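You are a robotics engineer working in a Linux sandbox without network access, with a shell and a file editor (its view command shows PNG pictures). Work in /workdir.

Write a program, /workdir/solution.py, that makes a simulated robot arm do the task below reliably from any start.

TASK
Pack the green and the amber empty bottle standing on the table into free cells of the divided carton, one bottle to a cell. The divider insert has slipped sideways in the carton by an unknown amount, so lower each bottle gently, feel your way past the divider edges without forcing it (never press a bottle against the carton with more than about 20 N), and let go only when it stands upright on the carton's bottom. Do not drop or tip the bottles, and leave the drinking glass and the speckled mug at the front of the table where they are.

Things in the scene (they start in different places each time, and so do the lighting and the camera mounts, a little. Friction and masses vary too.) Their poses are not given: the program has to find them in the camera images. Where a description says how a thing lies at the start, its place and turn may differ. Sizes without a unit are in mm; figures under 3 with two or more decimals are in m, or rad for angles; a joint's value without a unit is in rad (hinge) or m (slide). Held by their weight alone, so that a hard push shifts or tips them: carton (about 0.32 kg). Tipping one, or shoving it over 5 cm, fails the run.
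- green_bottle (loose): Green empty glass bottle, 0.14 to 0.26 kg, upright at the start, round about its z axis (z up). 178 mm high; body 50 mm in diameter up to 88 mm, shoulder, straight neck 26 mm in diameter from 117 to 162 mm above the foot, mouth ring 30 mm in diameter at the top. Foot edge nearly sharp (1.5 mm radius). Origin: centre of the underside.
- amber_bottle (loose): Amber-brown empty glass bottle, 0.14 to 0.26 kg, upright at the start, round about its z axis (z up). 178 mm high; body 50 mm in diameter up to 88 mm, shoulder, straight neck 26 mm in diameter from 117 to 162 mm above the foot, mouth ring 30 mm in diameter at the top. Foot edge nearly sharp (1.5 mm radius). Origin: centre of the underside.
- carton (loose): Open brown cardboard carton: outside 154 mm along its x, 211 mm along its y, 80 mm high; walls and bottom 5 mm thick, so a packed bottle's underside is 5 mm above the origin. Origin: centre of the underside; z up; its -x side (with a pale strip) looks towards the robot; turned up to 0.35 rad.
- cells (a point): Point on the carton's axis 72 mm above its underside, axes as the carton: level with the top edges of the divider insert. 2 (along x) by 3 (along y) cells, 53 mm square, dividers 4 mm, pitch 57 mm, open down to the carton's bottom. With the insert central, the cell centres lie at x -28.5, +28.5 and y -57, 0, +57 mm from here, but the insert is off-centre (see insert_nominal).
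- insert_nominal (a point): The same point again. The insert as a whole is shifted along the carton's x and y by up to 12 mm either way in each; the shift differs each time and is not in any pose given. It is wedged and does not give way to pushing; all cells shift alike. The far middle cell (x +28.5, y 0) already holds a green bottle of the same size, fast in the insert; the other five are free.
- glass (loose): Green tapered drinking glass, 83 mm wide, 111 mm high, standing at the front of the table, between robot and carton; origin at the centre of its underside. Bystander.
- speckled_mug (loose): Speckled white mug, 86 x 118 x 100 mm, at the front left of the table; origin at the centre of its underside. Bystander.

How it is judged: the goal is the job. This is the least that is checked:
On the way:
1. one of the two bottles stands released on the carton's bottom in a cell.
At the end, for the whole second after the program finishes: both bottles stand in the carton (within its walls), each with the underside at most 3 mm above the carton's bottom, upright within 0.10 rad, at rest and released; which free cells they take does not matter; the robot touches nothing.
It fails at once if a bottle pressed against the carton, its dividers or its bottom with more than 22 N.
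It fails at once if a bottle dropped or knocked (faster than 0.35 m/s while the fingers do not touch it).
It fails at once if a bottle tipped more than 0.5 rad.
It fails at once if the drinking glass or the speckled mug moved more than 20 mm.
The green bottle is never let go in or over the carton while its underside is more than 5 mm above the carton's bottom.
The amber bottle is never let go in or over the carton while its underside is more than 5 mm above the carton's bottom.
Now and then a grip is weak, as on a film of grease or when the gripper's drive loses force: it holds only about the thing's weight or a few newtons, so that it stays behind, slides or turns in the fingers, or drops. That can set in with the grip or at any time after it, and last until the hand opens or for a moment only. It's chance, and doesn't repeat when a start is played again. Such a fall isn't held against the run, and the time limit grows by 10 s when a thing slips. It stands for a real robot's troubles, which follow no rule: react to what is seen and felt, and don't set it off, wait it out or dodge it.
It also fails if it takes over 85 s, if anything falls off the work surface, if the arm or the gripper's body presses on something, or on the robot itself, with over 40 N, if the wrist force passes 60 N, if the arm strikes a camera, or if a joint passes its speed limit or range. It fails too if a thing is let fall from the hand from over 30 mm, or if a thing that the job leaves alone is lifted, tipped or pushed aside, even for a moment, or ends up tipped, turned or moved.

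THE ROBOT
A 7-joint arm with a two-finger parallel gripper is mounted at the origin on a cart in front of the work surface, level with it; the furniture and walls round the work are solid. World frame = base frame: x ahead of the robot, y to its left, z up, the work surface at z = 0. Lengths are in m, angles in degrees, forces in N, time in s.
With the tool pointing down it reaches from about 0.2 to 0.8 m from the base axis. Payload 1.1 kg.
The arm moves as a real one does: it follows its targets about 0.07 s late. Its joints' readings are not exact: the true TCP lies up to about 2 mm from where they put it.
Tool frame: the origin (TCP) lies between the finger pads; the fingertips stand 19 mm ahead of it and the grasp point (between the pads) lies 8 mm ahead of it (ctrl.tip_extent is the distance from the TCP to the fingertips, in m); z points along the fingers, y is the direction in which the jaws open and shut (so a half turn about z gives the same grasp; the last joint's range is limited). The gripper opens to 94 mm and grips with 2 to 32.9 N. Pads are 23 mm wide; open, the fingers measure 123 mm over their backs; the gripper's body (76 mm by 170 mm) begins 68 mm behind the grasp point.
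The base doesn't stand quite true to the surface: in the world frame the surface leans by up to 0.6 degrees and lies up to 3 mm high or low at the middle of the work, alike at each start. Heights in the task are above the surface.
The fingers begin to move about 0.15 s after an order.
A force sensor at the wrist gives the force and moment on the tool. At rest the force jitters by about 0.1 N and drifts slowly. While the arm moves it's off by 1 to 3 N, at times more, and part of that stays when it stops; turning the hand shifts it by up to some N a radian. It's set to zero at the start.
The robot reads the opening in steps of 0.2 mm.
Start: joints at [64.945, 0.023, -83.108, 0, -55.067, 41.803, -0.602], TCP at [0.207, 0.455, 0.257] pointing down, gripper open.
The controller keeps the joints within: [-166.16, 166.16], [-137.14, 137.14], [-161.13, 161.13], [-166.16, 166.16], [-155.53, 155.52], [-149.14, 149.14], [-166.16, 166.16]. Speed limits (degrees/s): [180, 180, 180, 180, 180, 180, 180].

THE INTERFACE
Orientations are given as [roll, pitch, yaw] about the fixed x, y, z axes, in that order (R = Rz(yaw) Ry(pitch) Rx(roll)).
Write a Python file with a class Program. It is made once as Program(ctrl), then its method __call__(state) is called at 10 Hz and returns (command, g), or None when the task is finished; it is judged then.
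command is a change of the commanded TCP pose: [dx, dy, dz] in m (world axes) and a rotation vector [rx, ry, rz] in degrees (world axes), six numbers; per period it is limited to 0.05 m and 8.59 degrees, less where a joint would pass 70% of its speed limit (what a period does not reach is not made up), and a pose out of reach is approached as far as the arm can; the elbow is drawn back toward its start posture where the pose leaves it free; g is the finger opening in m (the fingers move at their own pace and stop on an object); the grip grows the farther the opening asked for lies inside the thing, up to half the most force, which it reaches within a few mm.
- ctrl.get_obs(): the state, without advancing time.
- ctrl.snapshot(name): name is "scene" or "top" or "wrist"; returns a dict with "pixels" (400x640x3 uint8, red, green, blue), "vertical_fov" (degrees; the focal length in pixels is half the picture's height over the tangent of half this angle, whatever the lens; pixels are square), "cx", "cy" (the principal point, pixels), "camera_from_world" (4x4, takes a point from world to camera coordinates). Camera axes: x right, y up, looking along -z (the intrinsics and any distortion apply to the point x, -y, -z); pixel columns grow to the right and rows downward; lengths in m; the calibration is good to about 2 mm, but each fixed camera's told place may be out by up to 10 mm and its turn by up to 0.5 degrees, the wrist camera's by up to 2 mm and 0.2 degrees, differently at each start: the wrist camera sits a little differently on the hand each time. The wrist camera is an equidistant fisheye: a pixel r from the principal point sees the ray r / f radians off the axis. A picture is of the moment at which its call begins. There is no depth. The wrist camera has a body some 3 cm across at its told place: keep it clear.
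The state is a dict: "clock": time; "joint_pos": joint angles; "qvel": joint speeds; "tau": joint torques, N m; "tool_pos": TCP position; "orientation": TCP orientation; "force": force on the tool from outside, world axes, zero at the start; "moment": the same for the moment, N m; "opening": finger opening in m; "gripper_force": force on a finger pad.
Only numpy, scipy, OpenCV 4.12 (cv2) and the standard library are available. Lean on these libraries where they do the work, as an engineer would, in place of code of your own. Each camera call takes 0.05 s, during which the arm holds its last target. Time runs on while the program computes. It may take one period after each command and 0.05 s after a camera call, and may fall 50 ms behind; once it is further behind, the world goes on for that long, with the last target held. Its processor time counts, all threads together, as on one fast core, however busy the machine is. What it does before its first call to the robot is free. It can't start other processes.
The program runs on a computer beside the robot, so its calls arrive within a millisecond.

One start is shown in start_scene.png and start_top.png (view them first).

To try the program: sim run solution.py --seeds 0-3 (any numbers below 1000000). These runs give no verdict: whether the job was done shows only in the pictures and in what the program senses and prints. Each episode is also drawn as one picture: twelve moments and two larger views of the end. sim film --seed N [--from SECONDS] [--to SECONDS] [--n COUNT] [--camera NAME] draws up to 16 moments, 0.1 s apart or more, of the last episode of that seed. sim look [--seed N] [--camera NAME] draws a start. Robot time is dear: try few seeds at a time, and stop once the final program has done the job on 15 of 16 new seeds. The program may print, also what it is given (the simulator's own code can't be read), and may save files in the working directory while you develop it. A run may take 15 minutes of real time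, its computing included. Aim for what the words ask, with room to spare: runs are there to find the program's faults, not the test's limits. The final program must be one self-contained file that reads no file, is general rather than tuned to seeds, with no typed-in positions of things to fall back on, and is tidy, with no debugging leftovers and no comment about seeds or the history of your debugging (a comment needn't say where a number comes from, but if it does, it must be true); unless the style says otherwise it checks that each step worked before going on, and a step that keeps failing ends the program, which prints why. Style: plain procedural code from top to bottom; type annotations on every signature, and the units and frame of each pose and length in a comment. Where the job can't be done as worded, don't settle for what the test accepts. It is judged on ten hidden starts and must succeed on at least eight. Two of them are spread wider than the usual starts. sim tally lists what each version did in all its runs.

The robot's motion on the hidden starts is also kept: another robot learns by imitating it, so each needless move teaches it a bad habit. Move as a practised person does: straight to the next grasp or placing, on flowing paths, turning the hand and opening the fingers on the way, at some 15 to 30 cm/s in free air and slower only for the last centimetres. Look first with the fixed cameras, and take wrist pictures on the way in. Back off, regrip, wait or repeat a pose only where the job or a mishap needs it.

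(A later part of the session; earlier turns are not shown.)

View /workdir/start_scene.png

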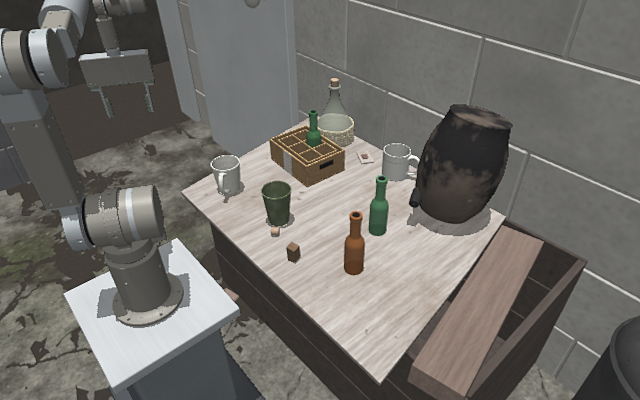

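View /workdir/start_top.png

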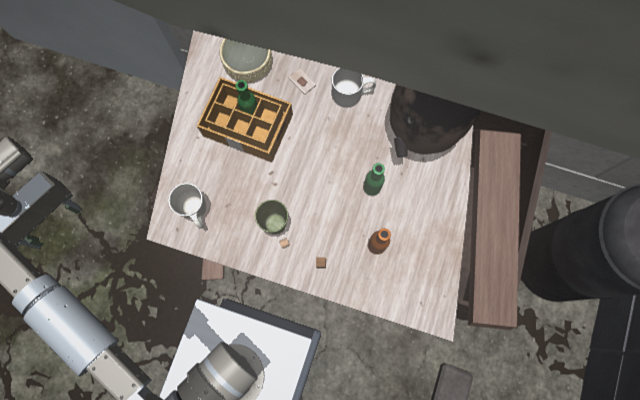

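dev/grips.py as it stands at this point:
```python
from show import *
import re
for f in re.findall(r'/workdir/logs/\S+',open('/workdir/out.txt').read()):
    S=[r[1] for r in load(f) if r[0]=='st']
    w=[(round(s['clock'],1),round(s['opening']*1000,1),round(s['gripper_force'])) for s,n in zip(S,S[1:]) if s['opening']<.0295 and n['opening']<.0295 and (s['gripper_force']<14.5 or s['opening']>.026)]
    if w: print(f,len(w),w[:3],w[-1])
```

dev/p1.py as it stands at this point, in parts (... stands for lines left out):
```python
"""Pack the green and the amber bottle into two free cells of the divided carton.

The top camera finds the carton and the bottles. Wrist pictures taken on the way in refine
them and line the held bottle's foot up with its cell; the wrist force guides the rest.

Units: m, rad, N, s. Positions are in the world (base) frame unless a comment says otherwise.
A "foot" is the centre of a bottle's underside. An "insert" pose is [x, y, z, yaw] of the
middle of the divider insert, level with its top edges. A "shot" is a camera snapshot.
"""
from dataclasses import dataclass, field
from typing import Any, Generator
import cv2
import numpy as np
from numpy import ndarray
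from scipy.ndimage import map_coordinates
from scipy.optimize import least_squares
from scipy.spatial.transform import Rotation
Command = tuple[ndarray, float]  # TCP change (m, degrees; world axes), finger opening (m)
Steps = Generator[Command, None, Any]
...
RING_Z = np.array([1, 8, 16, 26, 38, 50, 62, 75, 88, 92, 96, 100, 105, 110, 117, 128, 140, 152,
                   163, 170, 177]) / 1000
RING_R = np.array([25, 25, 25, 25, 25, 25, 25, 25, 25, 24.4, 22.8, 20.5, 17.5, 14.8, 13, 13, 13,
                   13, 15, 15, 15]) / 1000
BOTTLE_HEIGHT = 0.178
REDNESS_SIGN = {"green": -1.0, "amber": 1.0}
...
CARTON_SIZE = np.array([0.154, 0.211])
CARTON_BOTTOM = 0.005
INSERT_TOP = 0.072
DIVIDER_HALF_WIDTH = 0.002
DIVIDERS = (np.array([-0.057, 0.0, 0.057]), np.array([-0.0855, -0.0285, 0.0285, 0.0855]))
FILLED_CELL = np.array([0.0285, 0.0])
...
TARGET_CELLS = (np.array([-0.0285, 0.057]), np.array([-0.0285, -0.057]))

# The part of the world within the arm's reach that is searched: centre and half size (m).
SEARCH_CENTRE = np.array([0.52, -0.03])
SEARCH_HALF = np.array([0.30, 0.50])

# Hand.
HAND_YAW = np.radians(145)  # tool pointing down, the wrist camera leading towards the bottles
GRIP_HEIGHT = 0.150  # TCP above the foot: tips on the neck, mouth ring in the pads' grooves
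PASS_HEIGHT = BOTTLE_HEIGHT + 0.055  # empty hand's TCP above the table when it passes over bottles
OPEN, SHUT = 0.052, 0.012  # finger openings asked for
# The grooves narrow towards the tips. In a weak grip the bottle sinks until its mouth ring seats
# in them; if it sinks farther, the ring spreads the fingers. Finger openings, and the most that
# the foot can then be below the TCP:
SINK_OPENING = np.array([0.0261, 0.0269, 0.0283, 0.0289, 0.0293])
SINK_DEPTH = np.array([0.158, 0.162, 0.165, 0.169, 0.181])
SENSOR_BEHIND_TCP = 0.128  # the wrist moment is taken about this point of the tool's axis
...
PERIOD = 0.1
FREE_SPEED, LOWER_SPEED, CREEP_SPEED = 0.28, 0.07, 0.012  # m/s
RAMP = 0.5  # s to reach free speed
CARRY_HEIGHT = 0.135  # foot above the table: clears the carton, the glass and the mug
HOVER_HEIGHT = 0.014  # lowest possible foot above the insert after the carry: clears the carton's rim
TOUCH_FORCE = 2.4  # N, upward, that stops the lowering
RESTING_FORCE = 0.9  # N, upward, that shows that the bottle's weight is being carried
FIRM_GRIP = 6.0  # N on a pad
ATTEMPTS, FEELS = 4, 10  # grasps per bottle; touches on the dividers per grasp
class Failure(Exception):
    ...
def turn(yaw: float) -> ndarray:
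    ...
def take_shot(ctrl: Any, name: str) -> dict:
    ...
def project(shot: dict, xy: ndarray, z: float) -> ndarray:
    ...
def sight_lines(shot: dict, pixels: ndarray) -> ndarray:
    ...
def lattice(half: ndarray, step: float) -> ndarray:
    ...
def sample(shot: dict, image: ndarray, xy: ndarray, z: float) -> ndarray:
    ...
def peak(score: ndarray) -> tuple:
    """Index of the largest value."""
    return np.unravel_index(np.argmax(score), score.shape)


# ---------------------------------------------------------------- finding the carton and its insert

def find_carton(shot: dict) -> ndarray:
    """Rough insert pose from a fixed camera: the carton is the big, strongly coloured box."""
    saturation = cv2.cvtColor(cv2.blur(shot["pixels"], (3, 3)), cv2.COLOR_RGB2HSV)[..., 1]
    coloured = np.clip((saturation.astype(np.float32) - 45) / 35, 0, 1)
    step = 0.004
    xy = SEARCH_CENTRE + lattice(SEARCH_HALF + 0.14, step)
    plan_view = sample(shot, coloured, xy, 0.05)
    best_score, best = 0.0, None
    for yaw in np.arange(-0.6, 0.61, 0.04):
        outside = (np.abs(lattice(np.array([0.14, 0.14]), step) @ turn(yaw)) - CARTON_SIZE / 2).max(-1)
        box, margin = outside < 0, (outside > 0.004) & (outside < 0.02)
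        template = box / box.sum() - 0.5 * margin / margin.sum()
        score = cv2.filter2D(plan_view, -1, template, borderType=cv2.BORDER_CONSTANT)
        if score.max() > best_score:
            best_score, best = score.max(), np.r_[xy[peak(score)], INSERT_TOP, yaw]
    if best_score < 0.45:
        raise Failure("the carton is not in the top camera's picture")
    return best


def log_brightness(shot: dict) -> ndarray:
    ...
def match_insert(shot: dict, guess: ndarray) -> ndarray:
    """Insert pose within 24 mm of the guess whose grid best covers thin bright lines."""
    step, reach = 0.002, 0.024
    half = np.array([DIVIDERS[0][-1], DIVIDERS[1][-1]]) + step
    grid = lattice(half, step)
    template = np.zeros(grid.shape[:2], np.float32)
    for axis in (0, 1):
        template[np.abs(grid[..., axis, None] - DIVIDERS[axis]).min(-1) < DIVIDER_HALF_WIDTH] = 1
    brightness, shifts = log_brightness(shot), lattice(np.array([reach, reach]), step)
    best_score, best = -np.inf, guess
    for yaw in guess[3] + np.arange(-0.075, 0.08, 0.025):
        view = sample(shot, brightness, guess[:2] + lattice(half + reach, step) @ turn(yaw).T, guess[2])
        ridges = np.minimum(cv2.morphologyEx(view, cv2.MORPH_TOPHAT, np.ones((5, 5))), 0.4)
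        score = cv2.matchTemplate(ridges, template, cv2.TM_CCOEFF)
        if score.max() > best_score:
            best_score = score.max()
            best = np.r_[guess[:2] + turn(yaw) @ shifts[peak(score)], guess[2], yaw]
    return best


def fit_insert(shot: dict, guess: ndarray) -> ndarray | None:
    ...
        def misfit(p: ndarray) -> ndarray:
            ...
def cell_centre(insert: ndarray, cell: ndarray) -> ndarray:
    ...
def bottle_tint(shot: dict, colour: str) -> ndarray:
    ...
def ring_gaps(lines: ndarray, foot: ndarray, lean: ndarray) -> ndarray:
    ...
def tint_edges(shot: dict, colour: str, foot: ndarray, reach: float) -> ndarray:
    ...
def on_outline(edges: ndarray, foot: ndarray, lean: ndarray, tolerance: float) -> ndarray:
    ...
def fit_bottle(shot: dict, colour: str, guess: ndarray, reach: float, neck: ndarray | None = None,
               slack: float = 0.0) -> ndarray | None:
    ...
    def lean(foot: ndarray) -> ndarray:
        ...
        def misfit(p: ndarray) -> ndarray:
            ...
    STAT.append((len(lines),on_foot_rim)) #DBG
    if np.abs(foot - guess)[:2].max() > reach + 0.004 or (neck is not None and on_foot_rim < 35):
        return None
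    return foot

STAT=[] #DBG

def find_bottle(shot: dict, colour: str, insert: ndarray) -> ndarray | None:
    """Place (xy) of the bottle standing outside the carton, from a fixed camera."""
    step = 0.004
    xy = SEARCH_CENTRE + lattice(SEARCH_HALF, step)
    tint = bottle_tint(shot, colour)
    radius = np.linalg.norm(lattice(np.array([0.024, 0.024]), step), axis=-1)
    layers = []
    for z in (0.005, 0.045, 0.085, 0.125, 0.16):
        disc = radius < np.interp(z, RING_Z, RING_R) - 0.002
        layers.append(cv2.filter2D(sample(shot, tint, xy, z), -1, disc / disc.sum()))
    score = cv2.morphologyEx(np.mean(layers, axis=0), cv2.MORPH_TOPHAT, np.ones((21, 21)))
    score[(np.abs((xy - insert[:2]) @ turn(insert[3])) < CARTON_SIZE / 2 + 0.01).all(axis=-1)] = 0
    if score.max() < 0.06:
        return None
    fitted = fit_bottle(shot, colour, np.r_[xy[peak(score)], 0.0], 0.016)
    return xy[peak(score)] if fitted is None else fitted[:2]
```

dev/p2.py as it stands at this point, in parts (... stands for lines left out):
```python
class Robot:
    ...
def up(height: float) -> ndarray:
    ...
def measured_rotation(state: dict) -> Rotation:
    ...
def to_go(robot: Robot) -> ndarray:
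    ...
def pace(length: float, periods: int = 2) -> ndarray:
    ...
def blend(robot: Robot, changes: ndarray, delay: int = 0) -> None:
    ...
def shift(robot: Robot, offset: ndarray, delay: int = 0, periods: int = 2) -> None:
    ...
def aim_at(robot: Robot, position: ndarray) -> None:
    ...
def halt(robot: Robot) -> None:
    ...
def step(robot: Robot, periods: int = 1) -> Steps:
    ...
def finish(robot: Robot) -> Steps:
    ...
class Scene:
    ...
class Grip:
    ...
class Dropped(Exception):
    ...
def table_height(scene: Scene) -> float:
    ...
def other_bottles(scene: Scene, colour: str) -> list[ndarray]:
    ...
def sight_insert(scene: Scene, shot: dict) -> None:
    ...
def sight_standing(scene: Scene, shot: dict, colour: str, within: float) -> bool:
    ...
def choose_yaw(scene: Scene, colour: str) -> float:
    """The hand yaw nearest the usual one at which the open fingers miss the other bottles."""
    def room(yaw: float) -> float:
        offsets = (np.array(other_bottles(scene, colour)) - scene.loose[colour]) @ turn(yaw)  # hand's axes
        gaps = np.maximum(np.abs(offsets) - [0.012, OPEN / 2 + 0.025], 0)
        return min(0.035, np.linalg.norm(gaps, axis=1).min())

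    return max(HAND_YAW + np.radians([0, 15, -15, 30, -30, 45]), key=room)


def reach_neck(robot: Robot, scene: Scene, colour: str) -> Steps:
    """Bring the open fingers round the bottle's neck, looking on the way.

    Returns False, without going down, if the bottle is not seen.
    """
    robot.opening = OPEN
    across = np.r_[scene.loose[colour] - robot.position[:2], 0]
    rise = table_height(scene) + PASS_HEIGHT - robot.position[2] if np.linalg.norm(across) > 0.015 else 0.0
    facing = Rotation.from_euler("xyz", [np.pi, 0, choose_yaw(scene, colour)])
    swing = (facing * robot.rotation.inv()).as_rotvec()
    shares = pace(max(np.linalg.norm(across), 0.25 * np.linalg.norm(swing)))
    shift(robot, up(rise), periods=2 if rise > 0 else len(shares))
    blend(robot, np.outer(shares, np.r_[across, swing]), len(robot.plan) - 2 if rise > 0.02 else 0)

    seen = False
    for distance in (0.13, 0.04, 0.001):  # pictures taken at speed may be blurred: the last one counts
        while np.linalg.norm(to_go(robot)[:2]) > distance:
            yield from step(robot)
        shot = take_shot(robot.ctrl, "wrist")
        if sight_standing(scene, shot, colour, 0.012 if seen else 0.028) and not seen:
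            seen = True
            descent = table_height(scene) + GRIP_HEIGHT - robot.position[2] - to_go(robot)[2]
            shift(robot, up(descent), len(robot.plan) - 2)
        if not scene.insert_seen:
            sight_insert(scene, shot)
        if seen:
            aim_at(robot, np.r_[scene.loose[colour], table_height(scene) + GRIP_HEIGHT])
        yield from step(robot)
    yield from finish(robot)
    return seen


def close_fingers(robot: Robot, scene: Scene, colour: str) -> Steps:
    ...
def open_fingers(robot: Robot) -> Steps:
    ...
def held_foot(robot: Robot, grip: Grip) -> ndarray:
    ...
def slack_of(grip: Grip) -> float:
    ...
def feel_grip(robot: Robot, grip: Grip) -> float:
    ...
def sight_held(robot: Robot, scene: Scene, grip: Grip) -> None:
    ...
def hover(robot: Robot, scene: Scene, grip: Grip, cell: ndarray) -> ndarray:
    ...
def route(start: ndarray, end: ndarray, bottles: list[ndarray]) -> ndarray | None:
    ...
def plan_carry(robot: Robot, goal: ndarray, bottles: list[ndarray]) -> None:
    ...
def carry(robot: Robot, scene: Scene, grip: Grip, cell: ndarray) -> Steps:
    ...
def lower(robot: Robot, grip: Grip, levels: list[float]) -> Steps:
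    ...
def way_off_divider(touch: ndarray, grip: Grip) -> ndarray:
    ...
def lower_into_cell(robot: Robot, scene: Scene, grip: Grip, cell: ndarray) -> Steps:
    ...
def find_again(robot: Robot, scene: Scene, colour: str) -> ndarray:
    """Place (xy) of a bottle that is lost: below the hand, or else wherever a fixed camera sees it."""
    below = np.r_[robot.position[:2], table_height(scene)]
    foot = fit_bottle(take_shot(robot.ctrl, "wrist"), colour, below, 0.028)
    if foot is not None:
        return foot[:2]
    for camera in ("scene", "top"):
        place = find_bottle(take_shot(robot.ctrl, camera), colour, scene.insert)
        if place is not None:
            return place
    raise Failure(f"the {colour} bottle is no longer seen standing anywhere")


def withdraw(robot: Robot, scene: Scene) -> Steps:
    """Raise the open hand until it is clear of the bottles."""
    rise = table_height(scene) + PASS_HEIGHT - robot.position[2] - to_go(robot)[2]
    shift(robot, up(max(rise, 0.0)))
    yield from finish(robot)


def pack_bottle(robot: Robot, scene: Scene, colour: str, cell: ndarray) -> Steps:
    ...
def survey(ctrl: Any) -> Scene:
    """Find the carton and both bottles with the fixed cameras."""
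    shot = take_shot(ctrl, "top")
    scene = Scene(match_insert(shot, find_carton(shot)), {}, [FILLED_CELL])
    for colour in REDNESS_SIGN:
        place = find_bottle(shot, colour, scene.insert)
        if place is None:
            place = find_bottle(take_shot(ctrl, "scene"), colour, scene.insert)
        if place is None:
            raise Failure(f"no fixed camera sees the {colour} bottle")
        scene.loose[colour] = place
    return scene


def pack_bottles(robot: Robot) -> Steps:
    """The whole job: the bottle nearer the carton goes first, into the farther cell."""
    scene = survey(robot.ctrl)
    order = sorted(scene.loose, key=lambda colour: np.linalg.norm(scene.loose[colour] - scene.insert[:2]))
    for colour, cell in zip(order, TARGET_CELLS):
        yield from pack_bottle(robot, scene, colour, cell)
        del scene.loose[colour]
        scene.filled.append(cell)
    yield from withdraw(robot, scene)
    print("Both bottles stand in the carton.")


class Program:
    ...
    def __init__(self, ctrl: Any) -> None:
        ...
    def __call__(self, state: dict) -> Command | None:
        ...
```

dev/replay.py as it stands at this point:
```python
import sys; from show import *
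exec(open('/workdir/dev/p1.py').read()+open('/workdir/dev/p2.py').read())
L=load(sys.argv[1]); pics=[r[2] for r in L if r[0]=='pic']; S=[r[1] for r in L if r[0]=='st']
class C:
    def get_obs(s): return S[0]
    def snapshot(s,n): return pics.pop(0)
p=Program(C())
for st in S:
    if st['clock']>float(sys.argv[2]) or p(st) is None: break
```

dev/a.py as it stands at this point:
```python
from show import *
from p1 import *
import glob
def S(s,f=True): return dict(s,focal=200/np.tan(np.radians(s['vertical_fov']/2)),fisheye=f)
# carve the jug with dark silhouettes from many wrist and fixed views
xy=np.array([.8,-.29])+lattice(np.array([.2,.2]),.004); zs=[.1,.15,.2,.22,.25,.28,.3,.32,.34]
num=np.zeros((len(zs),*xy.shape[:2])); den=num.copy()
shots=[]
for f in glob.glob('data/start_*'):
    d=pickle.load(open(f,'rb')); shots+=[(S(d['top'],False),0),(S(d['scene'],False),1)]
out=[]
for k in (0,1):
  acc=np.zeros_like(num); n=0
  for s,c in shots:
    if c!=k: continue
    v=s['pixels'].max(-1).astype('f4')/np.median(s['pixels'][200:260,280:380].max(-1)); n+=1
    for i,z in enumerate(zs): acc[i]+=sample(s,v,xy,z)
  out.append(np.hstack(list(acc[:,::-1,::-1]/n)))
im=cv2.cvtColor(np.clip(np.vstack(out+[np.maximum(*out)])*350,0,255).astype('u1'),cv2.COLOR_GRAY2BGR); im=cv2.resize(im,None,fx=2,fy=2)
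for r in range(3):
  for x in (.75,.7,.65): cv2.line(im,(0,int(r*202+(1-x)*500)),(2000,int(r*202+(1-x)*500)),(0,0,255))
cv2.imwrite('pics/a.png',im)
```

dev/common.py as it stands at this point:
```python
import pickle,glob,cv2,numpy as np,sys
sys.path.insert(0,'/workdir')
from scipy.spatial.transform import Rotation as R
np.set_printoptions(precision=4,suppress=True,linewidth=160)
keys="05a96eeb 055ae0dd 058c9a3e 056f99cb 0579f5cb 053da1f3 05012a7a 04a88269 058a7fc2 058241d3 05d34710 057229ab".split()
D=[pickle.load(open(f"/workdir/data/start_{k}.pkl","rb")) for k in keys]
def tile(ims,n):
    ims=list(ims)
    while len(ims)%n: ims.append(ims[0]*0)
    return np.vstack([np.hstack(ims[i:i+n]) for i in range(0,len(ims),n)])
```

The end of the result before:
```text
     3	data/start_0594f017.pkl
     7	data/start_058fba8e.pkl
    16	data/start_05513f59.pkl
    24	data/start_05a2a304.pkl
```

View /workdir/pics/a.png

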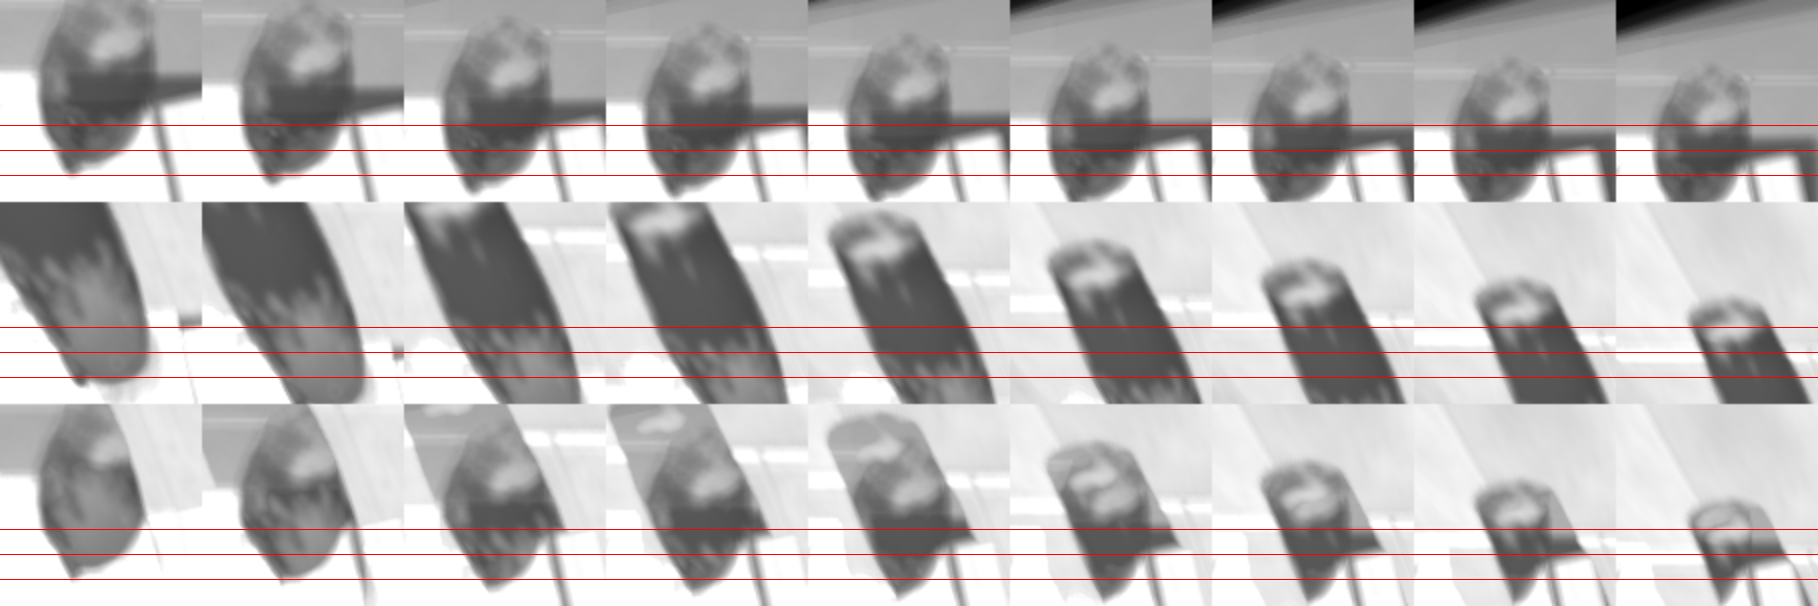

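```bash
cd /workdir; cat > dev/a.py <<'E'
import numpy as np
from p1 import turn
for x in (.58,.61,.635):
  print('x',x)
  for yaw in (145,160,170,180,190,200):
    o=[]
    for y in (-.12,-.16,-.2,-.24,-.28,-.32,-.36,-.4):
        q=(np.array([.81,-.29])-[x,y])@turn(np.radians(yaw))*[1,-1]
        body=np.linalg.norm(np.maximum(abs(q)-[.038,.085],0))-.11; cam=np.linalg.norm(q-[-.068,.0168])-.093-.015
        o.append(int(min(body,cam)*1000))
    print(yaw,o)
E
python3 dev/a.py
```

```text
x 0.58
145 [111, 87, 68, 58, 50, 41, 41, 52]
160 [120, 93, 72, 57, 52, 56, 55, 60]
170 [112, 101, 78, 61, 52, 54, 64, 70]
180 [99, 87, 82, 67, 56, 54, 62, 78]
190 [90, 75, 68, 69, 62, 57, 63, 76]
200 [84, 66, 56, 56, 64, 64, 66, 77]
x 0.61
145 [89, 62, 41, 28, 23, 11, 12, 25]
160 [98, 70, 46, 29, 22, 27, 25, 31]
170 [84, 71, 52, 33, 22, 24, 37, 41]
180 [72, 58, 52, 39, 26, 24, 34, 53]
190 [64, 46, 38, 40, 33, 27, 34, 50]
200 [60, 39, 27, 26, 36, 34, 37, 50]
x 0.635
145 [73, 43, 19, 4, 1, -13, -12, 3]
160 [75, 53, 25, 5, -2, 3, 0, 8]
170 [61, 47, 33, 10, -1, 0, 13, 17]
180 [51, 34, 27, 18, 2, 0, 11, 29]
190 [43, 23, 13, 15, 9, 2, 10, 29]
200 [40, 17, 2, 1, 13, 9, 12, 28]
```

```bash
cd /workdir; python3 - <<'E'
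s=open('dev/p1.py').read()
def rep(a,b):
    global s
    assert a in s,a
    s=s.replace(a,b)
i=s.index('def find_carton'); j=s.index('    best_score, best = 0.0, None')
s=s[:i]+'''def coloured_ground(shot: dict, xy: ndarray) -> ndarray:
    """For each of the points xy (a, b, 2), 0 to 1: a strongly coloured thing as high as the carton is there."""
    pixels = cv2.blur(shot["pixels"], (3, 3)).astype(np.float32)
    table = np.median(sample(shot, pixels, SEARCH_CENTRE + lattice(SEARCH_HALF / 2, 0.02), 0.0), axis=(0, 1))
    saturation = cv2.cvtColor(pixels / table, cv2.COLOR_RGB2HSV)[..., 1]
    coloured = np.clip((saturation - 0.12) / 0.1, 0, 1)
    return np.minimum(sample(shot, coloured, xy, 0.01), sample(shot, coloured, xy, INSERT_TOP))


def find_carton(shots: list[dict]) -> ndarray:
    """Rough insert pose from the fixed cameras, each of which may see only part of the carton."""
    step = 0.004
    xy = SEARCH_CENTRE + lattice(SEARCH_HALF, step)
    plan_view = np.mean([coloured_ground(shot, xy) for shot in shots], axis=0)
'''+s[j:]
rep('''best_score < 0.45:
        raise Failure("the carton is not in the top camera's picture")''','''best_score < 0.25:
        raise Failure("the fixed cameras do not see the carton")''')
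rep('''HAND_YAW = np.radians(145)  # tool pointing down, the wrist camera leading towards the bottles
''','''HAND_YAW = np.radians(145)  # tool pointing down, the wrist camera leading towards the bottles
FAR_YAW, FAR_X = np.radians(190), 0.585  # farther out, the hand keeps its flat side to the back of the table
''')
open('dev/p1.py','w').write(s)
s=open('dev/p2.py').read()
rep('''    return max(HAND_YAW + np''','''    usual = HAND_YAW if scene.loose[colour][0] < FAR_X else FAR_YAW
    return max(usual + np''')
i=s.index('        if sight_standing(scene, shot'); j=s.index('        yield from step(robot)\n    yield from finish(robot)\n    return seen')
s=s[:i]+'''        found = sight_standing(scene, shot, colour, 0.012 if seen else 0.028)
        if not scene.insert_seen:
            sight_insert(scene, shot)
        neck = np.r_[scene.loose[colour], table_height(scene) + GRIP_HEIGHT]
        if seen:
            aim_at(robot, neck)
        elif found:
            above = np.r_[neck[:2], robot.position[2] + to_go(robot)[2]]
            aim_at(robot, above)
            shift(robot, neck - above, len(robot.plan) - 2)
            seen = True
'''+s[j:]
open('dev/p2.py','w').write(s)
E
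cat > dev/a.py <<'E'
from common import *
exec(open('/workdir/dev/p1.py').read())
def S(s,f=False): return dict(s,focal=200/np.tan(np.radians(s['vertical_fov']/2)),fisheye=f)
rng=np.random.default_rng(0); A=[]
for f in sorted(glob.glob('data/start_*')):
    d=pickle.load(open(f,'rb')); s=S(d['top']); c=S(d['scene']); r=match_insert(s,find_carton([s])); p=s['pixels'].astype(float); o=[]; pc=c['pixels'].astype(float)
    def occ(dx):
        q=p.copy(); cv2.fillPoly(q,[project(s,np.array([[r[0]+dx,.6],[r[0]+dx,-.3],[1.1,-.3],[1.1,.6]]),.07).astype('i4')],(90,92,85)); return q
    U=lambda s,q: dict(s,pixels=np.clip(q,0,255).astype('u1'))
    for q,qc in ((p,pc),(p*.75+45,pc*.75+45),(p*[1.08,1,.88],pc*[1.08,1,.88]),(occ(.04),pc),(occ(0),pc),(occ(-.04),pc)):
        try:
            C=find_carton([U(s,q),U(c,qc)]); o+=[np.abs(x-r)[:2].max()*1000 for x in (C,match_insert(U(s,q),C),match_insert(U(c,qc),C))]
        except Failure: o+=[999]*3
    A.append(o); print(f[-12:-4],r.round(3),'|'.join(' '.join('%3d'%x for x in o[i:i+3]) for i in range(0,18,3)))
E
python3 dev/a.py
```

```text
04a88269 [ 0.534  0.119  0.072 -0.2  ]   9   0   3|  6   1   2|  9   0   3| 50  71  70|  9  10   4|  9  10   4
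04c50dc8 [ 0.553  0.196  0.072 -0.2  ]  13   0  19| 13   0  41| 13   0  19| 13   0  20|  6  15  20| 17  16  21
04fba763 [0.616 0.198 0.072 0.   ]   8   0  18|  8   2  18|  8   0  18|  8   0  18|  8   2  18| 48  53  54
05012a7a [ 0.594  0.177  0.072 -0.08 ]   5   0  19| 16   0  20|  5   0  19|  5   0  19|  8   0  19| 16  26  20
0504436a [0.538 0.054 0.072 0.16 ]  11   0   0| 11   0   0| 11   0   0|311 332 298|311 332 298|311 291 322
050d2b80 [ 0.589  0.019  0.072 -0.2  ]   7   0  11|999 999 999|  7   0  11|  7   0  11|  7  22  11| 26   4  19
0513cfd4 [ 0.549  0.063  0.072 -0.095]   7   0   7| 11   0   7|  7   0   7|302 316 294| 10   8   8|  6  10   7
051c4be5 [ 0.588  0.124  0.072 -0.345]  11   0  17| 11   0  18| 11   0  17| 18   1  16| 22   0  18| 22  13  18
0536a2e1 [0.501 0.156 0.072 0.08 ]   9   0  16|  5   0  16|  9   0  16| 41  54  28|  9  13  16|  9  15  17
053da1f3 [ 0.536  0.084  0.072 -0.16 ]  12   0   1| 12   1   2| 12   0   1| 32  52   5| 16   2   2|  8  11   3
05513f59 [0.515 0.143 0.072 0.215]  17   1   8| 15   0   8| 13   1   8| 21   0   8| 13   1   8| 13   1   7
05543170 [0.599 0.162 0.072 0.135]   0   0  25|  0   2  25|  0   0  25|  0  17  25|  0  17  25| 32  52  34
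055ae0dd [0.498 0.184 0.072 0.32 ]   6   0  12| 10   0  11|  6   0  12| 10  10  11|  2   9  11|  2   9  11
056b07f7 [ 0.523  0.112  0.072 -0.12 ]   9   0  23|  9   0  23|  9   0  23| 33  53  17| 21  17  23| 25  15  23
056f99cb [ 0.62  -0.003  0.072  0.055]   7   0   6| 11   0   7|  7   0   6|  8   1   5|  8   3   5|  8   5   5
05709160 [0.562 0.078 0.072 0.065]   4   0  12|  4   0  12|  4   0  12|  2  17  12| 10   1  11| 10   0  11
057229ab [ 0.544  0.026  0.072 -0.345]  12   0   3|  8   0   4| 12   0   3| 12   0   3|339 346 337| 16  21   4
0578a1f7 [ 0.506 -0.04   0.072  0.12 ]   2   0   6|  2   0   6|  2   0   6|406 429 408|406 395 408|406 395 408
0579f5cb [ 0.565  0.199  0.072 -0.32 ]   6   0   5|  6   0   7|  6   0   5|  6   0   5|  6  19   5| 14  16   5
058241d3 [0.664 0.087 0.072 0.2  ]   5   1  14|  9   0  12|  5   1  14| 12  20  14| 12  19  13| 12  20  13
0586731b [0.558 0.025 0.072 0.24 ]   8   0  25|  8   0  25|  8   0  25|340 342 328|340 342 328|340 316 343
058a7fc2 [0.535 0.055 0.072 0.2  ]   6   0   7|  6   1   7|  6   0   7|310 316 288|310 316 288|310 316 288
058b1fd2 [ 0.567  0.15   0.072 -0.265]  12   1  10| 12   0  10| 12   1  10|  8   2  10|  4  19  10|  9  16  15
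058c9a3e [ 0.635  0.065  0.072 -0.28 ]   3   0  11|  3   0  11|  3   0  11| 15   0  11| 15   0  11| 15  23  11
058fba8e [0.66  0.182 0.072 0.   ]   8   0   8|  8   0   8|  8   0   8|  8  11   8|  8  11   8|  8  11   8
0594f017 [0.637 0.204 0.072 0.055]   6   0   7| 10   0   8|  6   0   7|  5   9   8|  5   9   8|  5   9   8
05a1b975 [ 0.54   0.029  0.072 -0.135]   3   0  14|  0   1  14|  3   0  14|336 350 348|336 350 348|336 319 335
05a2a304 [ 0.508  0.096  0.072 -0.225]  10   0   6|  7   1   6| 10   0   6| 10   0   6| 14   1   6| 18   8   6
05a57019 [0.622 0.211 0.072 0.295]   2   0   5|  6   2   6|  2   0   5|  5  12   5|  5  12   5|  5  12   5
05a96eeb [ 0.538  0.136  0.072 -0.335]  10   0   9|  6   1  10| 10   0   9|  2   2   8|  6  24  10| 14  24   9
05b910d9 [ 0.51   0.173  0.072 -0.32 ]   2   0  19| 13   0  18|  2   0  19| 81 106  72|  2   1  19|  5  30  19
05d33b88 [ 0.515  0.18   0.072 -0.095]   5   0  11|  5   0  11|  5   0  11|  4   0  13|  3   0  12|  3   1  11
05d34710 [ 0.643  0.035  0.072 -0.265]  11   1  15| 11   1  15| 11   1  15| 11  15  15| 11  17  15| 21   8  15
05d379f7 [ 0.632  0.076  0.072 -0.025]  14   0  15| 14   0  15| 14   0  15| 14   0  15| 18  26  15| 18  26  15
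05eb6115 [ 0.577  0.079  0.072 -0.265]   8   1   9|  4   0   8|  8   1   9| 12  11   9| 16   0  10| 16  16   9
05f05862 [0.511 0.111 0.072 0.095]  11   0  17| 11   0  19| 11   0  17| 19   0  19| 11   0  17| 11   0  17
```

```bash
cd /workdir; cat > dev/b.py <<'E'
from common import *
exec(open('/workdir/dev/p1.py').read())
def S(s,f=False): return dict(s,focal=200/np.tan(np.radians(s['vertical_fov']/2)),fisheye=f)
ims=[]; xy = SEARCH_CENTRE + lattice(SEARCH_HALF, .004)
for k in '0578a1f7 050d2b80 04a88269 058a7fc2 05012a7a 05f05862'.split():
    d=pickle.load(open(f'data/start_{k}.pkl','rb'))
    for n in('top','scene'):
        s=S(d[n]); ims.append(coloured_ground(s,xy)[::-1,::-1]*255)
        p=cv2.blur(s['pixels'],(3,3)).astype('f4'); p/=np.median(sample(s,p,SEARCH_CENTRE + lattice(SEARCH_HALF / 2, 0.02),0),axis=(0,1))
        ims.append(sample(s,cv2.cvtColor(p,cv2.COLOR_RGB2HSV)[...,1],xy,.04)[::-1,::-1]*400)
        ims.append(sample(s,(p[...,0]-p[...,2])/(p[...,0]+.2),xy,.04)[::-1,::-1]*600)
cv2.imwrite('pics/a.png',cv2.applyColorMap(np.clip(tile(ims,6),0,255).astype('u1'),cv2.COLORMAP_JET))
E
python3 dev/b.py
```

View /workdir/pics/a.png

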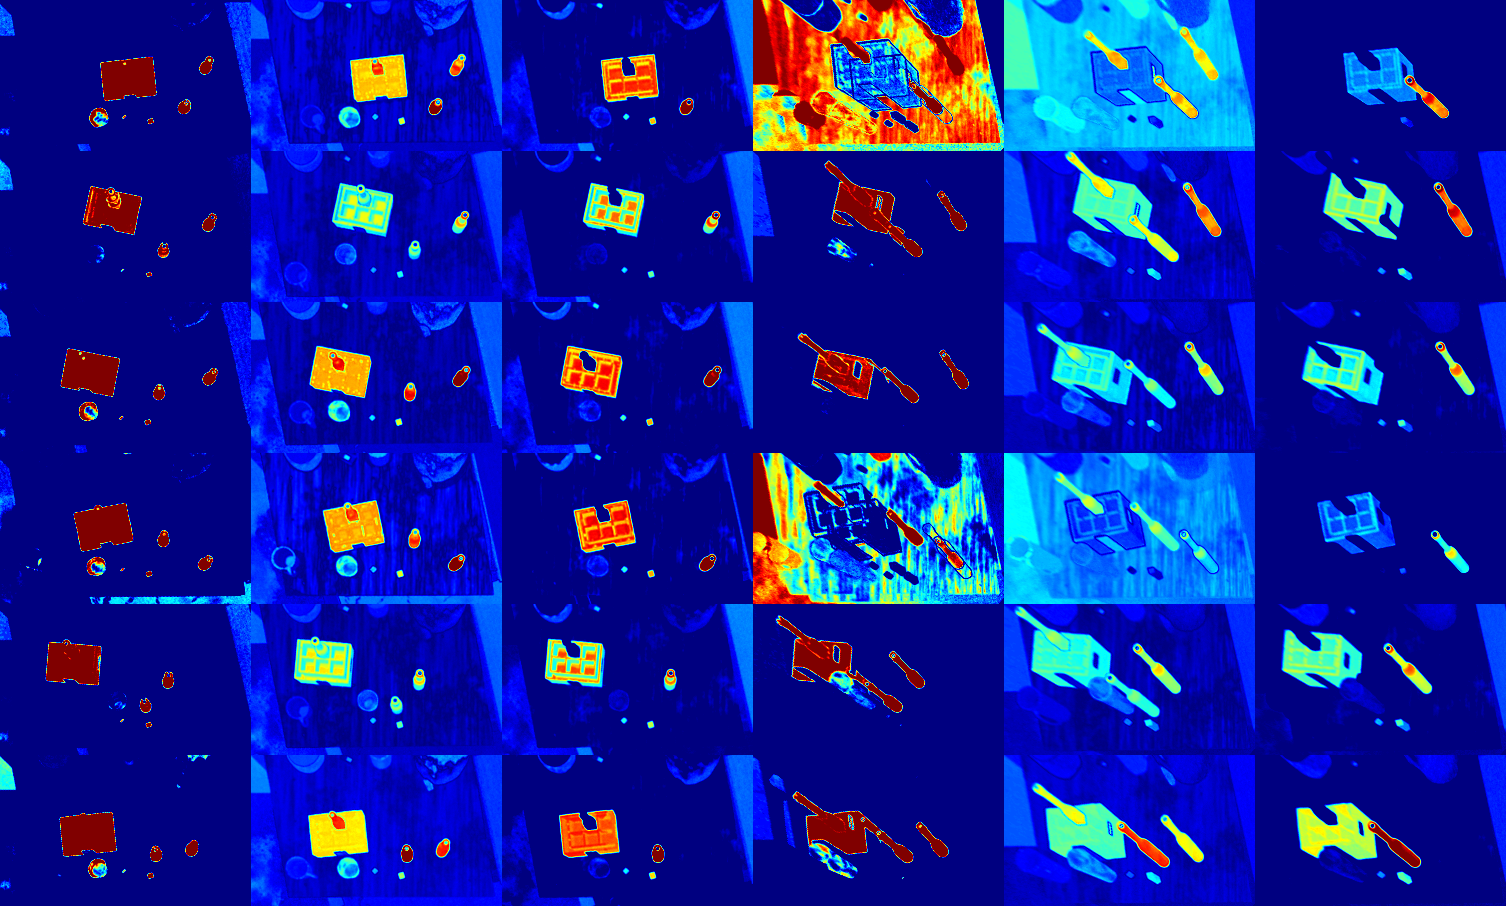

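```bash
cd /workdir; python3 - <<'E'
s=open('dev/p1.py').read()
def rep(a,b):
    global s
    assert a in s,a
    s=s.replace(a,b)
rep('''    table = np.median(sample(shot, pixels, SEARCH_CENTRE + lattice(SEARCH_HALF / 2, 0.02), 0.0), axis=(0, 1))
    saturation = cv2.cvtColor(pixels / table, cv2.COLOR_RGB2HSV)[..., 1]
    coloured = np.clip((saturation - 0.12) / 0.1, 0, 1)
''','''    table = np.percentile(sample(shot, pixels, xy, 0.0), 75, axis=(0, 1)).astype(np.float32)
    saturation = cv2.cvtColor(pixels / table, cv2.COLOR_RGB2HSV)[..., 1]  # white-balanced on the table
    strongest = np.percentile(sample(shot, saturation, xy, 0.0), 98.5)
    coloured = np.clip((saturation / max(strongest, 0.15) - 0.4) / 0.25, 0, 1)
''')
open('dev/p1.py','w').write(s)
E
python3 dev/a.py
```

```text
04a88269 [ 0.534  0.119  0.072 -0.2  ]   9   0   4|  6   1   2|  9   0   4|  9  10   4|  9  10   4|  9  10   4
04c50dc8 [ 0.553  0.196  0.072 -0.2  ]   9   0  19| 13   1  19|  9   0  19| 13  15  19| 17  14  21| 17  16  21
04fba763 [0.616 0.198 0.072 0.   ]   8   0  18|  8   2  18|  8   0  18|  8   0  18|  8   2  18| 12  10  18
05012a7a [ 0.594  0.177  0.072 -0.08 ]   5   0  19| 12   0  20|  5   0  19|  5   0  19|  8   0  19|  8  27  19
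0504436a [0.538 0.054 0.072 0.16 ]  11   0   0| 11   1   0| 11   0   0| 11  15   0| 11  15   0| 11  15   0
050d2b80 [ 0.589  0.019  0.072 -0.2  ]   7   0  11|  7   1  11|  7   0  11|  7   0  11|  7  22  11|  7  25  11
0513cfd4 [ 0.549  0.063  0.072 -0.095]  10   1   7| 10   0   7| 10   1   7| 10   1   8| 10   8   8|  6  10   7
051c4be5 [ 0.588  0.124  0.072 -0.345]  11   0  17| 11   0  17| 11   0  17| 18   1  16| 18   0  16| 22  13  18
0536a2e1 [0.501 0.156 0.072 0.08 ]   9   0  16|  5   0  16|  9   0  16|  9  13  16|  9  13  16|  9  15  17
053da1f3 [ 0.536  0.084  0.072 -0.16 ]  12   0   1| 12   1   2| 12   0   1| 12   1   1| 12   1   1| 12  11   1
05513f59 [0.516 0.143 0.072 0.215]  15   0   7| 15   0   7| 15   0   7| 15   2   7| 15   1   6| 15   3   6
05543170 [0.599 0.162 0.072 0.135]   0   0  25|  4   1  25|  0   0  25|  0  17  25|  0  17  25| 32  52  34
055ae0dd [0.498 0.184 0.072 0.32 ]  10   0  11| 10   0  11| 10   0  11|  6  10  12| 10   9  12| 10   9  12
056b07f7 [ 0.523  0.112  0.072 -0.12 ]   9   0  23|  9   0  23|  9   0  23|  9  15  23|  9  15  23| 25  15  23
056f99cb [ 0.62  -0.003  0.072  0.055]   7   0   6|  7   0   6|  7   0   6|  8   1   5|  8   3   5|  8   5   5
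05709160 [0.562 0.078 0.072 0.065]   4   0  12|  4   0  12|  4   0  12|  4  17  12|  2  17  12|  2  17  12
057229ab [ 0.544  0.026  0.072 -0.345]  12   0   3| 12   1   4| 12   0   3| 12   0   3| 16   0   3| 16  21   3
0578a1f7 [ 0.506 -0.04   0.072  0.12 ]   2   0   6|  2   0   6|  2   0   6|  2  15   6|  6  14   6|  6  14   6
0579f5cb [ 0.565  0.199  0.072 -0.32 ]   6   0   5|  6   0   7|  6   0   5|  6   0   5|  6  19   5|  6  20   5
058241d3 [0.664 0.087 0.072 0.2  ]   5   1  14|  5   1  12|  5   1  14| 12  19  13| 12  19  13| 12  20  13
0586731b [0.558 0.025 0.072 0.24 ]  10   1  24| 10   1  25| 10   1  24| 18  22  24| 19  21  30| 19  22  30
058a7fc2 [0.535 0.055 0.072 0.2  ]   6   0   7|  6   1   7|  6   0   7|  6  23   7|  6  23   7|  6  23   7
058b1fd2 [ 0.567  0.149  0.072 -0.265]  13   0   9| 13   0   8| 13   0   9|  9   1   9|  9  20   9|  6  20   9
058c9a3e [ 0.635  0.065  0.072 -0.28 ]   3   0  11|  3   0  11|  3   0  11| 15   0  12| 15   0  12| 15  17  12
058fba8e [0.66  0.182 0.072 0.   ]   8   0   8|  8   0   8|  8   0   8|  8  11   8|  8  11   8|  8  11   8
0594f017 [0.637 0.204 0.072 0.055]   6   0   7|  6   0   7|  6   0   7|  5   9   8|  5   9   8|  5   9   8
05a1b975 [ 0.54   0.029  0.072 -0.135]   7   0  14|  7   0  14|  7   0  14| 15  22  14| 15  22  14| 15  24  14
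05a2a304 [ 0.508  0.096  0.072 -0.225]  10   0   6| 10   0   6| 10   0   6| 10   0   6| 14   0   5| 14   9   5
05a57019 [0.622 0.211 0.072 0.295]   2   0   5|  2   1   5|  2   0   5|  5  12   5|  5  12   5|  5  12   5
05a96eeb [ 0.538  0.136  0.072 -0.335]  10   0   9| 10   0   9| 10   0   9| 10   0   9| 10  24   9| 14  24   9
05b910d9 [ 0.51   0.173  0.072 -0.32 ]   2   0  19| 13   1  20|  2   0  19|  2   0  19| 13   1  20| 13  25  20
05d33b88 [ 0.515  0.18   0.072 -0.095]   5   0  11|  5   0  11|  5   0  11|  3   0  12|  3   0  12|  3   0  11
05d34710 [ 0.643  0.035  0.072 -0.265]  11   1  15| 11   1  15| 11   1  15| 11  15  15| 11  17  15| 17  21  16
05d379f7 [ 0.632  0.076  0.072 -0.04 ]  14   0  15| 14   0  15| 14   0  15| 14   0  15| 18  26  15| 22  26  15
05eb6115 [ 0.577  0.079  0.072 -0.265]   8   1   9|  8   1   9|  8   1   9| 12  11   9| 12  11   9| 16  16   9
05f05862 [0.511 0.111 0.072 0.095]  11   0  17| 11   0  17| 11   0  17| 11   0  17| 11   0  17| 23   0  17
```

```bash
cd /workdir; python3 - <<'E'
s=open('dev/p1.py').read()
def rep(a,b):
    global s
    assert a in s,a
    s=s.replace(a,b)
rep("step, reach = 0.002, 0.024","step, reach = 0.002, 0.030"); rep("within 24 mm","within 30 mm")
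rep("The top camera finds the carton","The fixed cameras find the carton")
rep('''def find_bottle(shot: dict, colour: str, insert: ndarray) -> ndarray | None:
    """Place (xy) of the bottle standing outside the carton, from a fixed camera."""
''','''def find_bottle(shots: list[dict], colour: str, insert: ndarray) -> ndarray:
    """Place (xy) of the bottle standing outside the carton, from the first fixed camera that sees it well."""
''')
i=s.index('    tint = bottle_tint(shot, colour)\n    radius')
s=s[:i]+'''    in_carton = (np.abs((xy - insert[:2]) @ turn(insert[3])) < CARTON_SIZE / 2 + 0.01).all(axis=-1)
    radius = np.linalg.norm(lattice(np.array([0.024, 0.024]), step), axis=-1)
    discs = {z: radius < np.interp(z, RING_Z, RING_R) - 0.002 for z in (0.005, 0.045, 0.085, 0.125, 0.16)}
    for shot in shots:
        tint = bottle_tint(shot, colour)
        layers = [cv2.filter2D(sample(shot, tint, xy, z), -1, disc / disc.sum()) for z, disc in discs.items()]
        score = cv2.morphologyEx(np.mean(layers, axis=0), cv2.MORPH_TOPHAT, np.ones((21, 21)))
        score[in_carton] = 0
        if score.max() > 0.05:
            foot = fit_bottle(shot, colour, np.r_[xy[peak(score)], 0.0], 0.016)
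            if foot is not None:
                return foot[:2]
    raise Failure(f"no fixed camera sees the {colour} bottle standing on the table")
'''
open('dev/p1.py','w').write(s)
s=open('dev/p2.py').read()
i=s.index('    for camera in ("scene", "top"):'); j=s.index('\n\ndef withdraw')
s=s[:i]+'''    return find_bottle([take_shot(robot.ctrl, camera) for camera in ("top", "scene")], colour, scene.insert)
'''+s[j:]
i=s.index('    shot = take_shot(ctrl, "top")'); j=s.index('\n\ndef pack_bottles')
s=s[:i]+'''    shots = [take_shot(ctrl, camera) for camera in ("top", "scene")]
    insert = match_insert(shots[0], find_carton(shots))
    return Scene(insert, {colour: find_bottle(shots, colour, insert) for colour in REDNESS_SIGN}, [FILLED_CELL])
'''+s[j:]
open('dev/p2.py','w').write(s)
E
cat > dev/a.py <<'E'
from common import *
exec(open('/workdir/dev/p1.py').read())
def S(s,f=False): return dict(s,focal=200/np.tan(np.radians(s['vertical_fov']/2)),fisheye=f)
U=lambda s,q: dict(s,pixels=np.clip(q,0,255).astype('u1'))
for f in sorted(glob.glob('data/start_*')):
    d=pickle.load(open(f,'rb')); s=S(d['top']); c=S(d['scene']); I=match_insert(s,find_carton([s,c])); p=s['pixels'].astype(float); o=[]
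    for col in REDNESS_SIGN:
        STAT.clear(); b=find_bottle([s],col,I); o.append('n%d'%STAT[0][0])
        def occ(dx):
            q=p.copy(); cv2.fillPoly(q,[project(s,np.array([[b[0]+dx,.6],[b[0]+dx,-.6],[1.1,-.6],[1.1,.6]]),.07).astype('i4')],(90,92,85)); return q
        for sh in ([U(s,p*.75+45)],[U(s,p*[1.08,1,.88])],[U(s,occ(.02)),c],[U(s,occ(-.01)),c],[U(s,occ(-.07)),c]):
            try: o.append('%3d'%(np.abs(find_bottle(sh,col,I)-b).max()*1000))
            except Failure: o.append('  -')
    print(f[-12:-4],*o)
E
python3 dev/a.py
cat dev/p1.py dev/p2.py dev/wrap.py > dev/run.py; sim run dev/run.py --seeds 120-123 >out.txt; grep -v -e printed -e '^    insert \[' -e '  foot \[' out.txt | sed 's/(forces.*limit)//' | cut -c1-170; python3 dev/grips.py
```

```text
04a88269 n82   0   0   0   8   8 n110   0   0   0  10  10
04c50dc8 n86   0   0   0  16  16 n86   0   0   0  17  17
04fba763 n92   0   0   0  17  17 n98   0   0   0  15  15
05012a7a n82   0   0   0 391 391 n93   0   0   0  15  15
0504436a n89   0   0   0   2   2 n90   0   0   0   2   2
050d2b80 n89   0   0   1   9   9 n113   0   0   0   8   8
0513cfd4 n103   0   0   0   9 409 n89   0   0   0   9 355
051c4be5 n102   0   0   0  13 400 n91   0   0   0  14  14
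0536a2e1 n84   0   0   0  16 118 n86   0   0   0  15  15
053da1f3 n80   0   0   0   2   2 n88   0   0   0   -   -
05513f59 n116   0   0   0   9   9 n91   0   0   0   7   7
05543170 n87   0   0   0  30 164 n103   0   0   0  26  26
055ae0dd n83   0   0   0  11  11 n91   0   0   0  11  11
056b07f7 n95   0   0   2  23 199 n91   0   0   0   -   -
056f99cb n89   0   0   0   9 239 n104   0   0   0  11  11
05709160 n82   0   0   0  12  12 n110   0   0   0  12  12
057229ab n114   0   0   0   2 520 n88   0   0   0   2   2
0578a1f7 n102   0   0  26   7 415 n83   0   0   0   7 398
0579f5cb n104   0   0   0   5   5 n94   0   0   0   4   4
058241d3 n104   0   0  29 444 355 n103   0   0   0  11  11
0586731b n86   0   0   0  26  26 n90   0   0   0  26  26
058a7fc2 n90   0   0   0   8   8 n93   0   0   0   9   9
058b1fd2 n95   0   0   0  10 143 n85   0   0   0  10  10
058c9a3e n93   0   0   0  13  13 n92   0   0   0  12  12
058fba8e n85   0   0   0 343 343 n104   0   0   0   6   6
0594f017 n91   0   0  31   7 247 n100   0   0   0   8   8
05a1b975 n85   0   0   0  13  13 n95   0   0   0  14 172
05a2a304 n112   0   0   0  57 367 n97   0   0   0   7   7
05a57019 n87   0   0   1   7   7 n101   0   0   0   6   6
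05a96eeb n100   0   0   0  49 311 n87   0   0   0   4 331
05b910d9 n95   0   0   1 512 512 n99   0   0   0  15  15
05d33b88 n84   0   0   0  11  11 n102   0   0   0  11  11
05d34710 n86   0   0   0  11  11 n95   0   0   0   9   9
05d379f7 n86   0   0   0  12  12 n98   0   0   0  10  10
05eb6115 n106   0   0   1   7 262 n85   0   0   1   7   7
05f05862 n91   0   0   0  13  13 n84   0   0   0  15  15
seed 120: ran (23.22 s, 0.12 s of it while the program computed)
  peaks : {'wrist_N': 4.39, 'joint_speed': 0.28}
    /workdir/logs/20151578922_2982.pkl
    bottle amber [ 0.3931 -0.2577 -0.0002] [ 0.3913 -0.2649]
    bottle amber [ 0.3941 -0.2547  0.0025] [ 0.3931 -0.2577]
    bottle amber [ 0.394  -0.2535  0.0021] [ 0.3941 -0.2547]
    entry [ 0.5 -0.1]
    touch 10.6 [-1.  -0.6  6.1] above bottom 0.9 [-0.4 -0.9]
    bottle green [ 0.5537 -0.3435  0.0004] [ 0.5518 -0.3427]
    bottle green None [ 0.5537 -0.3435]
    bottle green [ 0.5531 -0.3381  0.    ] [ 0.5537 -0.3435]
    entry [0.5 0.2]
    touch 20.8 [-1.1 -0.3  5.8] above bottom 1.1 [-0.9 -0.5]
    Both bottles stand in the carton.
seed 121: ran (24.28 s, 0.08 s of it while the program computed)
  peaks : {'wrist_N': 7.61, 'joint_speed': 0.27}
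    /workdir/logs/20151594086_2984.pkl
    bottle green [ 0.3903 -0.1939  0.0002] [ 0.3815 -0.1986]
    bottle green [ 0.3905 -0.1924  0.0038] [ 0.3903 -0.1939]
    bottle green [ 0.3901 -0.192   0.0038] [ 0.3905 -0.1924]
    entry [ 0.5 -0.1]
    touch 10.8 [-2.  -0.6  7.2] above bottom 0.8 [-0.9 -0.4]
    bottle amber [ 0.5482 -0.3822  0.0028] [ 0.5473 -0.3853]
    bottle amber [ 0.5481 -0.3819  0.0028] [ 0.5482 -0.3822]
    bottle amber [ 0.5478 -0.3815  0.0028] [ 0.5481 -0.3819]
    entry [0.4 0. ]
    touch 21.9 [-1.5  0.1  7.2] above bottom 1.5 [-0.3  0.9]
    Both bottles stand in the carton.
seed 122: ran (23.08 s, 0.08 s of it while the program computed)
  peaks : {'wrist_N': 7.65, 'joint_speed': 0.26}
    /workdir/logs/20151671305_2986.pkl
    bottle green [ 0.4292 -0.1798 -0.0002] [ 0.4182 -0.1819]
    insert None [ 0.5977  0.0222  0.072  -0.2   ]
    bottle green [ 0.4295 -0.1781  0.0002] [ 0.4292 -0.1798]
    bottle green [ 0.4297 -0.1769  0.0015] [ 0.4295 -0.1781]
    entry [0.4 0.2]
    touch 9.9 [-0.2 -0.3  4. ] above bottom 7.1 [0.1 1. ]
    bottle amber [ 0.5368 -0.3568  0.0001] [ 0.5356 -0.3588]
    bottle amber [ 0.5373 -0.3562  0.0005] [ 0.5368 -0.3568]
    bottle amber [ 0.5372 -0.355   0.0001] [ 0.5373 -0.3562]
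    entry [0.5 0.8]
    touch 20.7 [-2.1  0.2  8.9] above bottom 1.2 [-0.9  0.4]
    Both bottles stand in the carton.
seed 123: ran (24.68 s, 0.08 s of it while the program computed)
  peaks : {'wrist_N': 8.97, 'joint_speed': 0.31}
    /workdir/logs/20151705439_2988.pkl
    bottle amber [ 0.5318 -0.2447  0.0002] [ 0.5381 -0.2336]
    bottle amber [ 0.5318 -0.2432  0.0024] [ 0.5318 -0.2447]
    bottle amber [ 0.5317 -0.2432  0.0024] [ 0.5318 -0.2432]
    entry [ 0.6 -0.2]
    touch 11.5 [-1.9 -1.7 10.2] above bottom 1.4 [-0.7 -0.7]
    bottle green [ 0.6248 -0.2822  0.0028] [ 0.6257 -0.2842]
    bottle green [ 0.6245 -0.282   0.0028] [ 0.6248 -0.2822]
    bottle green [ 0.6244 -0.2819  0.0028] [ 0.6245 -0.282 ]
    entry [0.5 0. ]
    touch 22.3 [-1.1 -0.3  5.6] above bottom 1.5 [-1.  -0.3]
    Both bottles stand in the carton.
seed 120 drawn, picture: /workdir/pics/film_82_120.png
seed 121 drawn, picture: /workdir/pics/film_82_121.png
seed 122 drawn, picture: /workdir/pics/film_82_122.png
seed 123 drawn, picture: /workdir/pics/film_82_123.png
4 run
```

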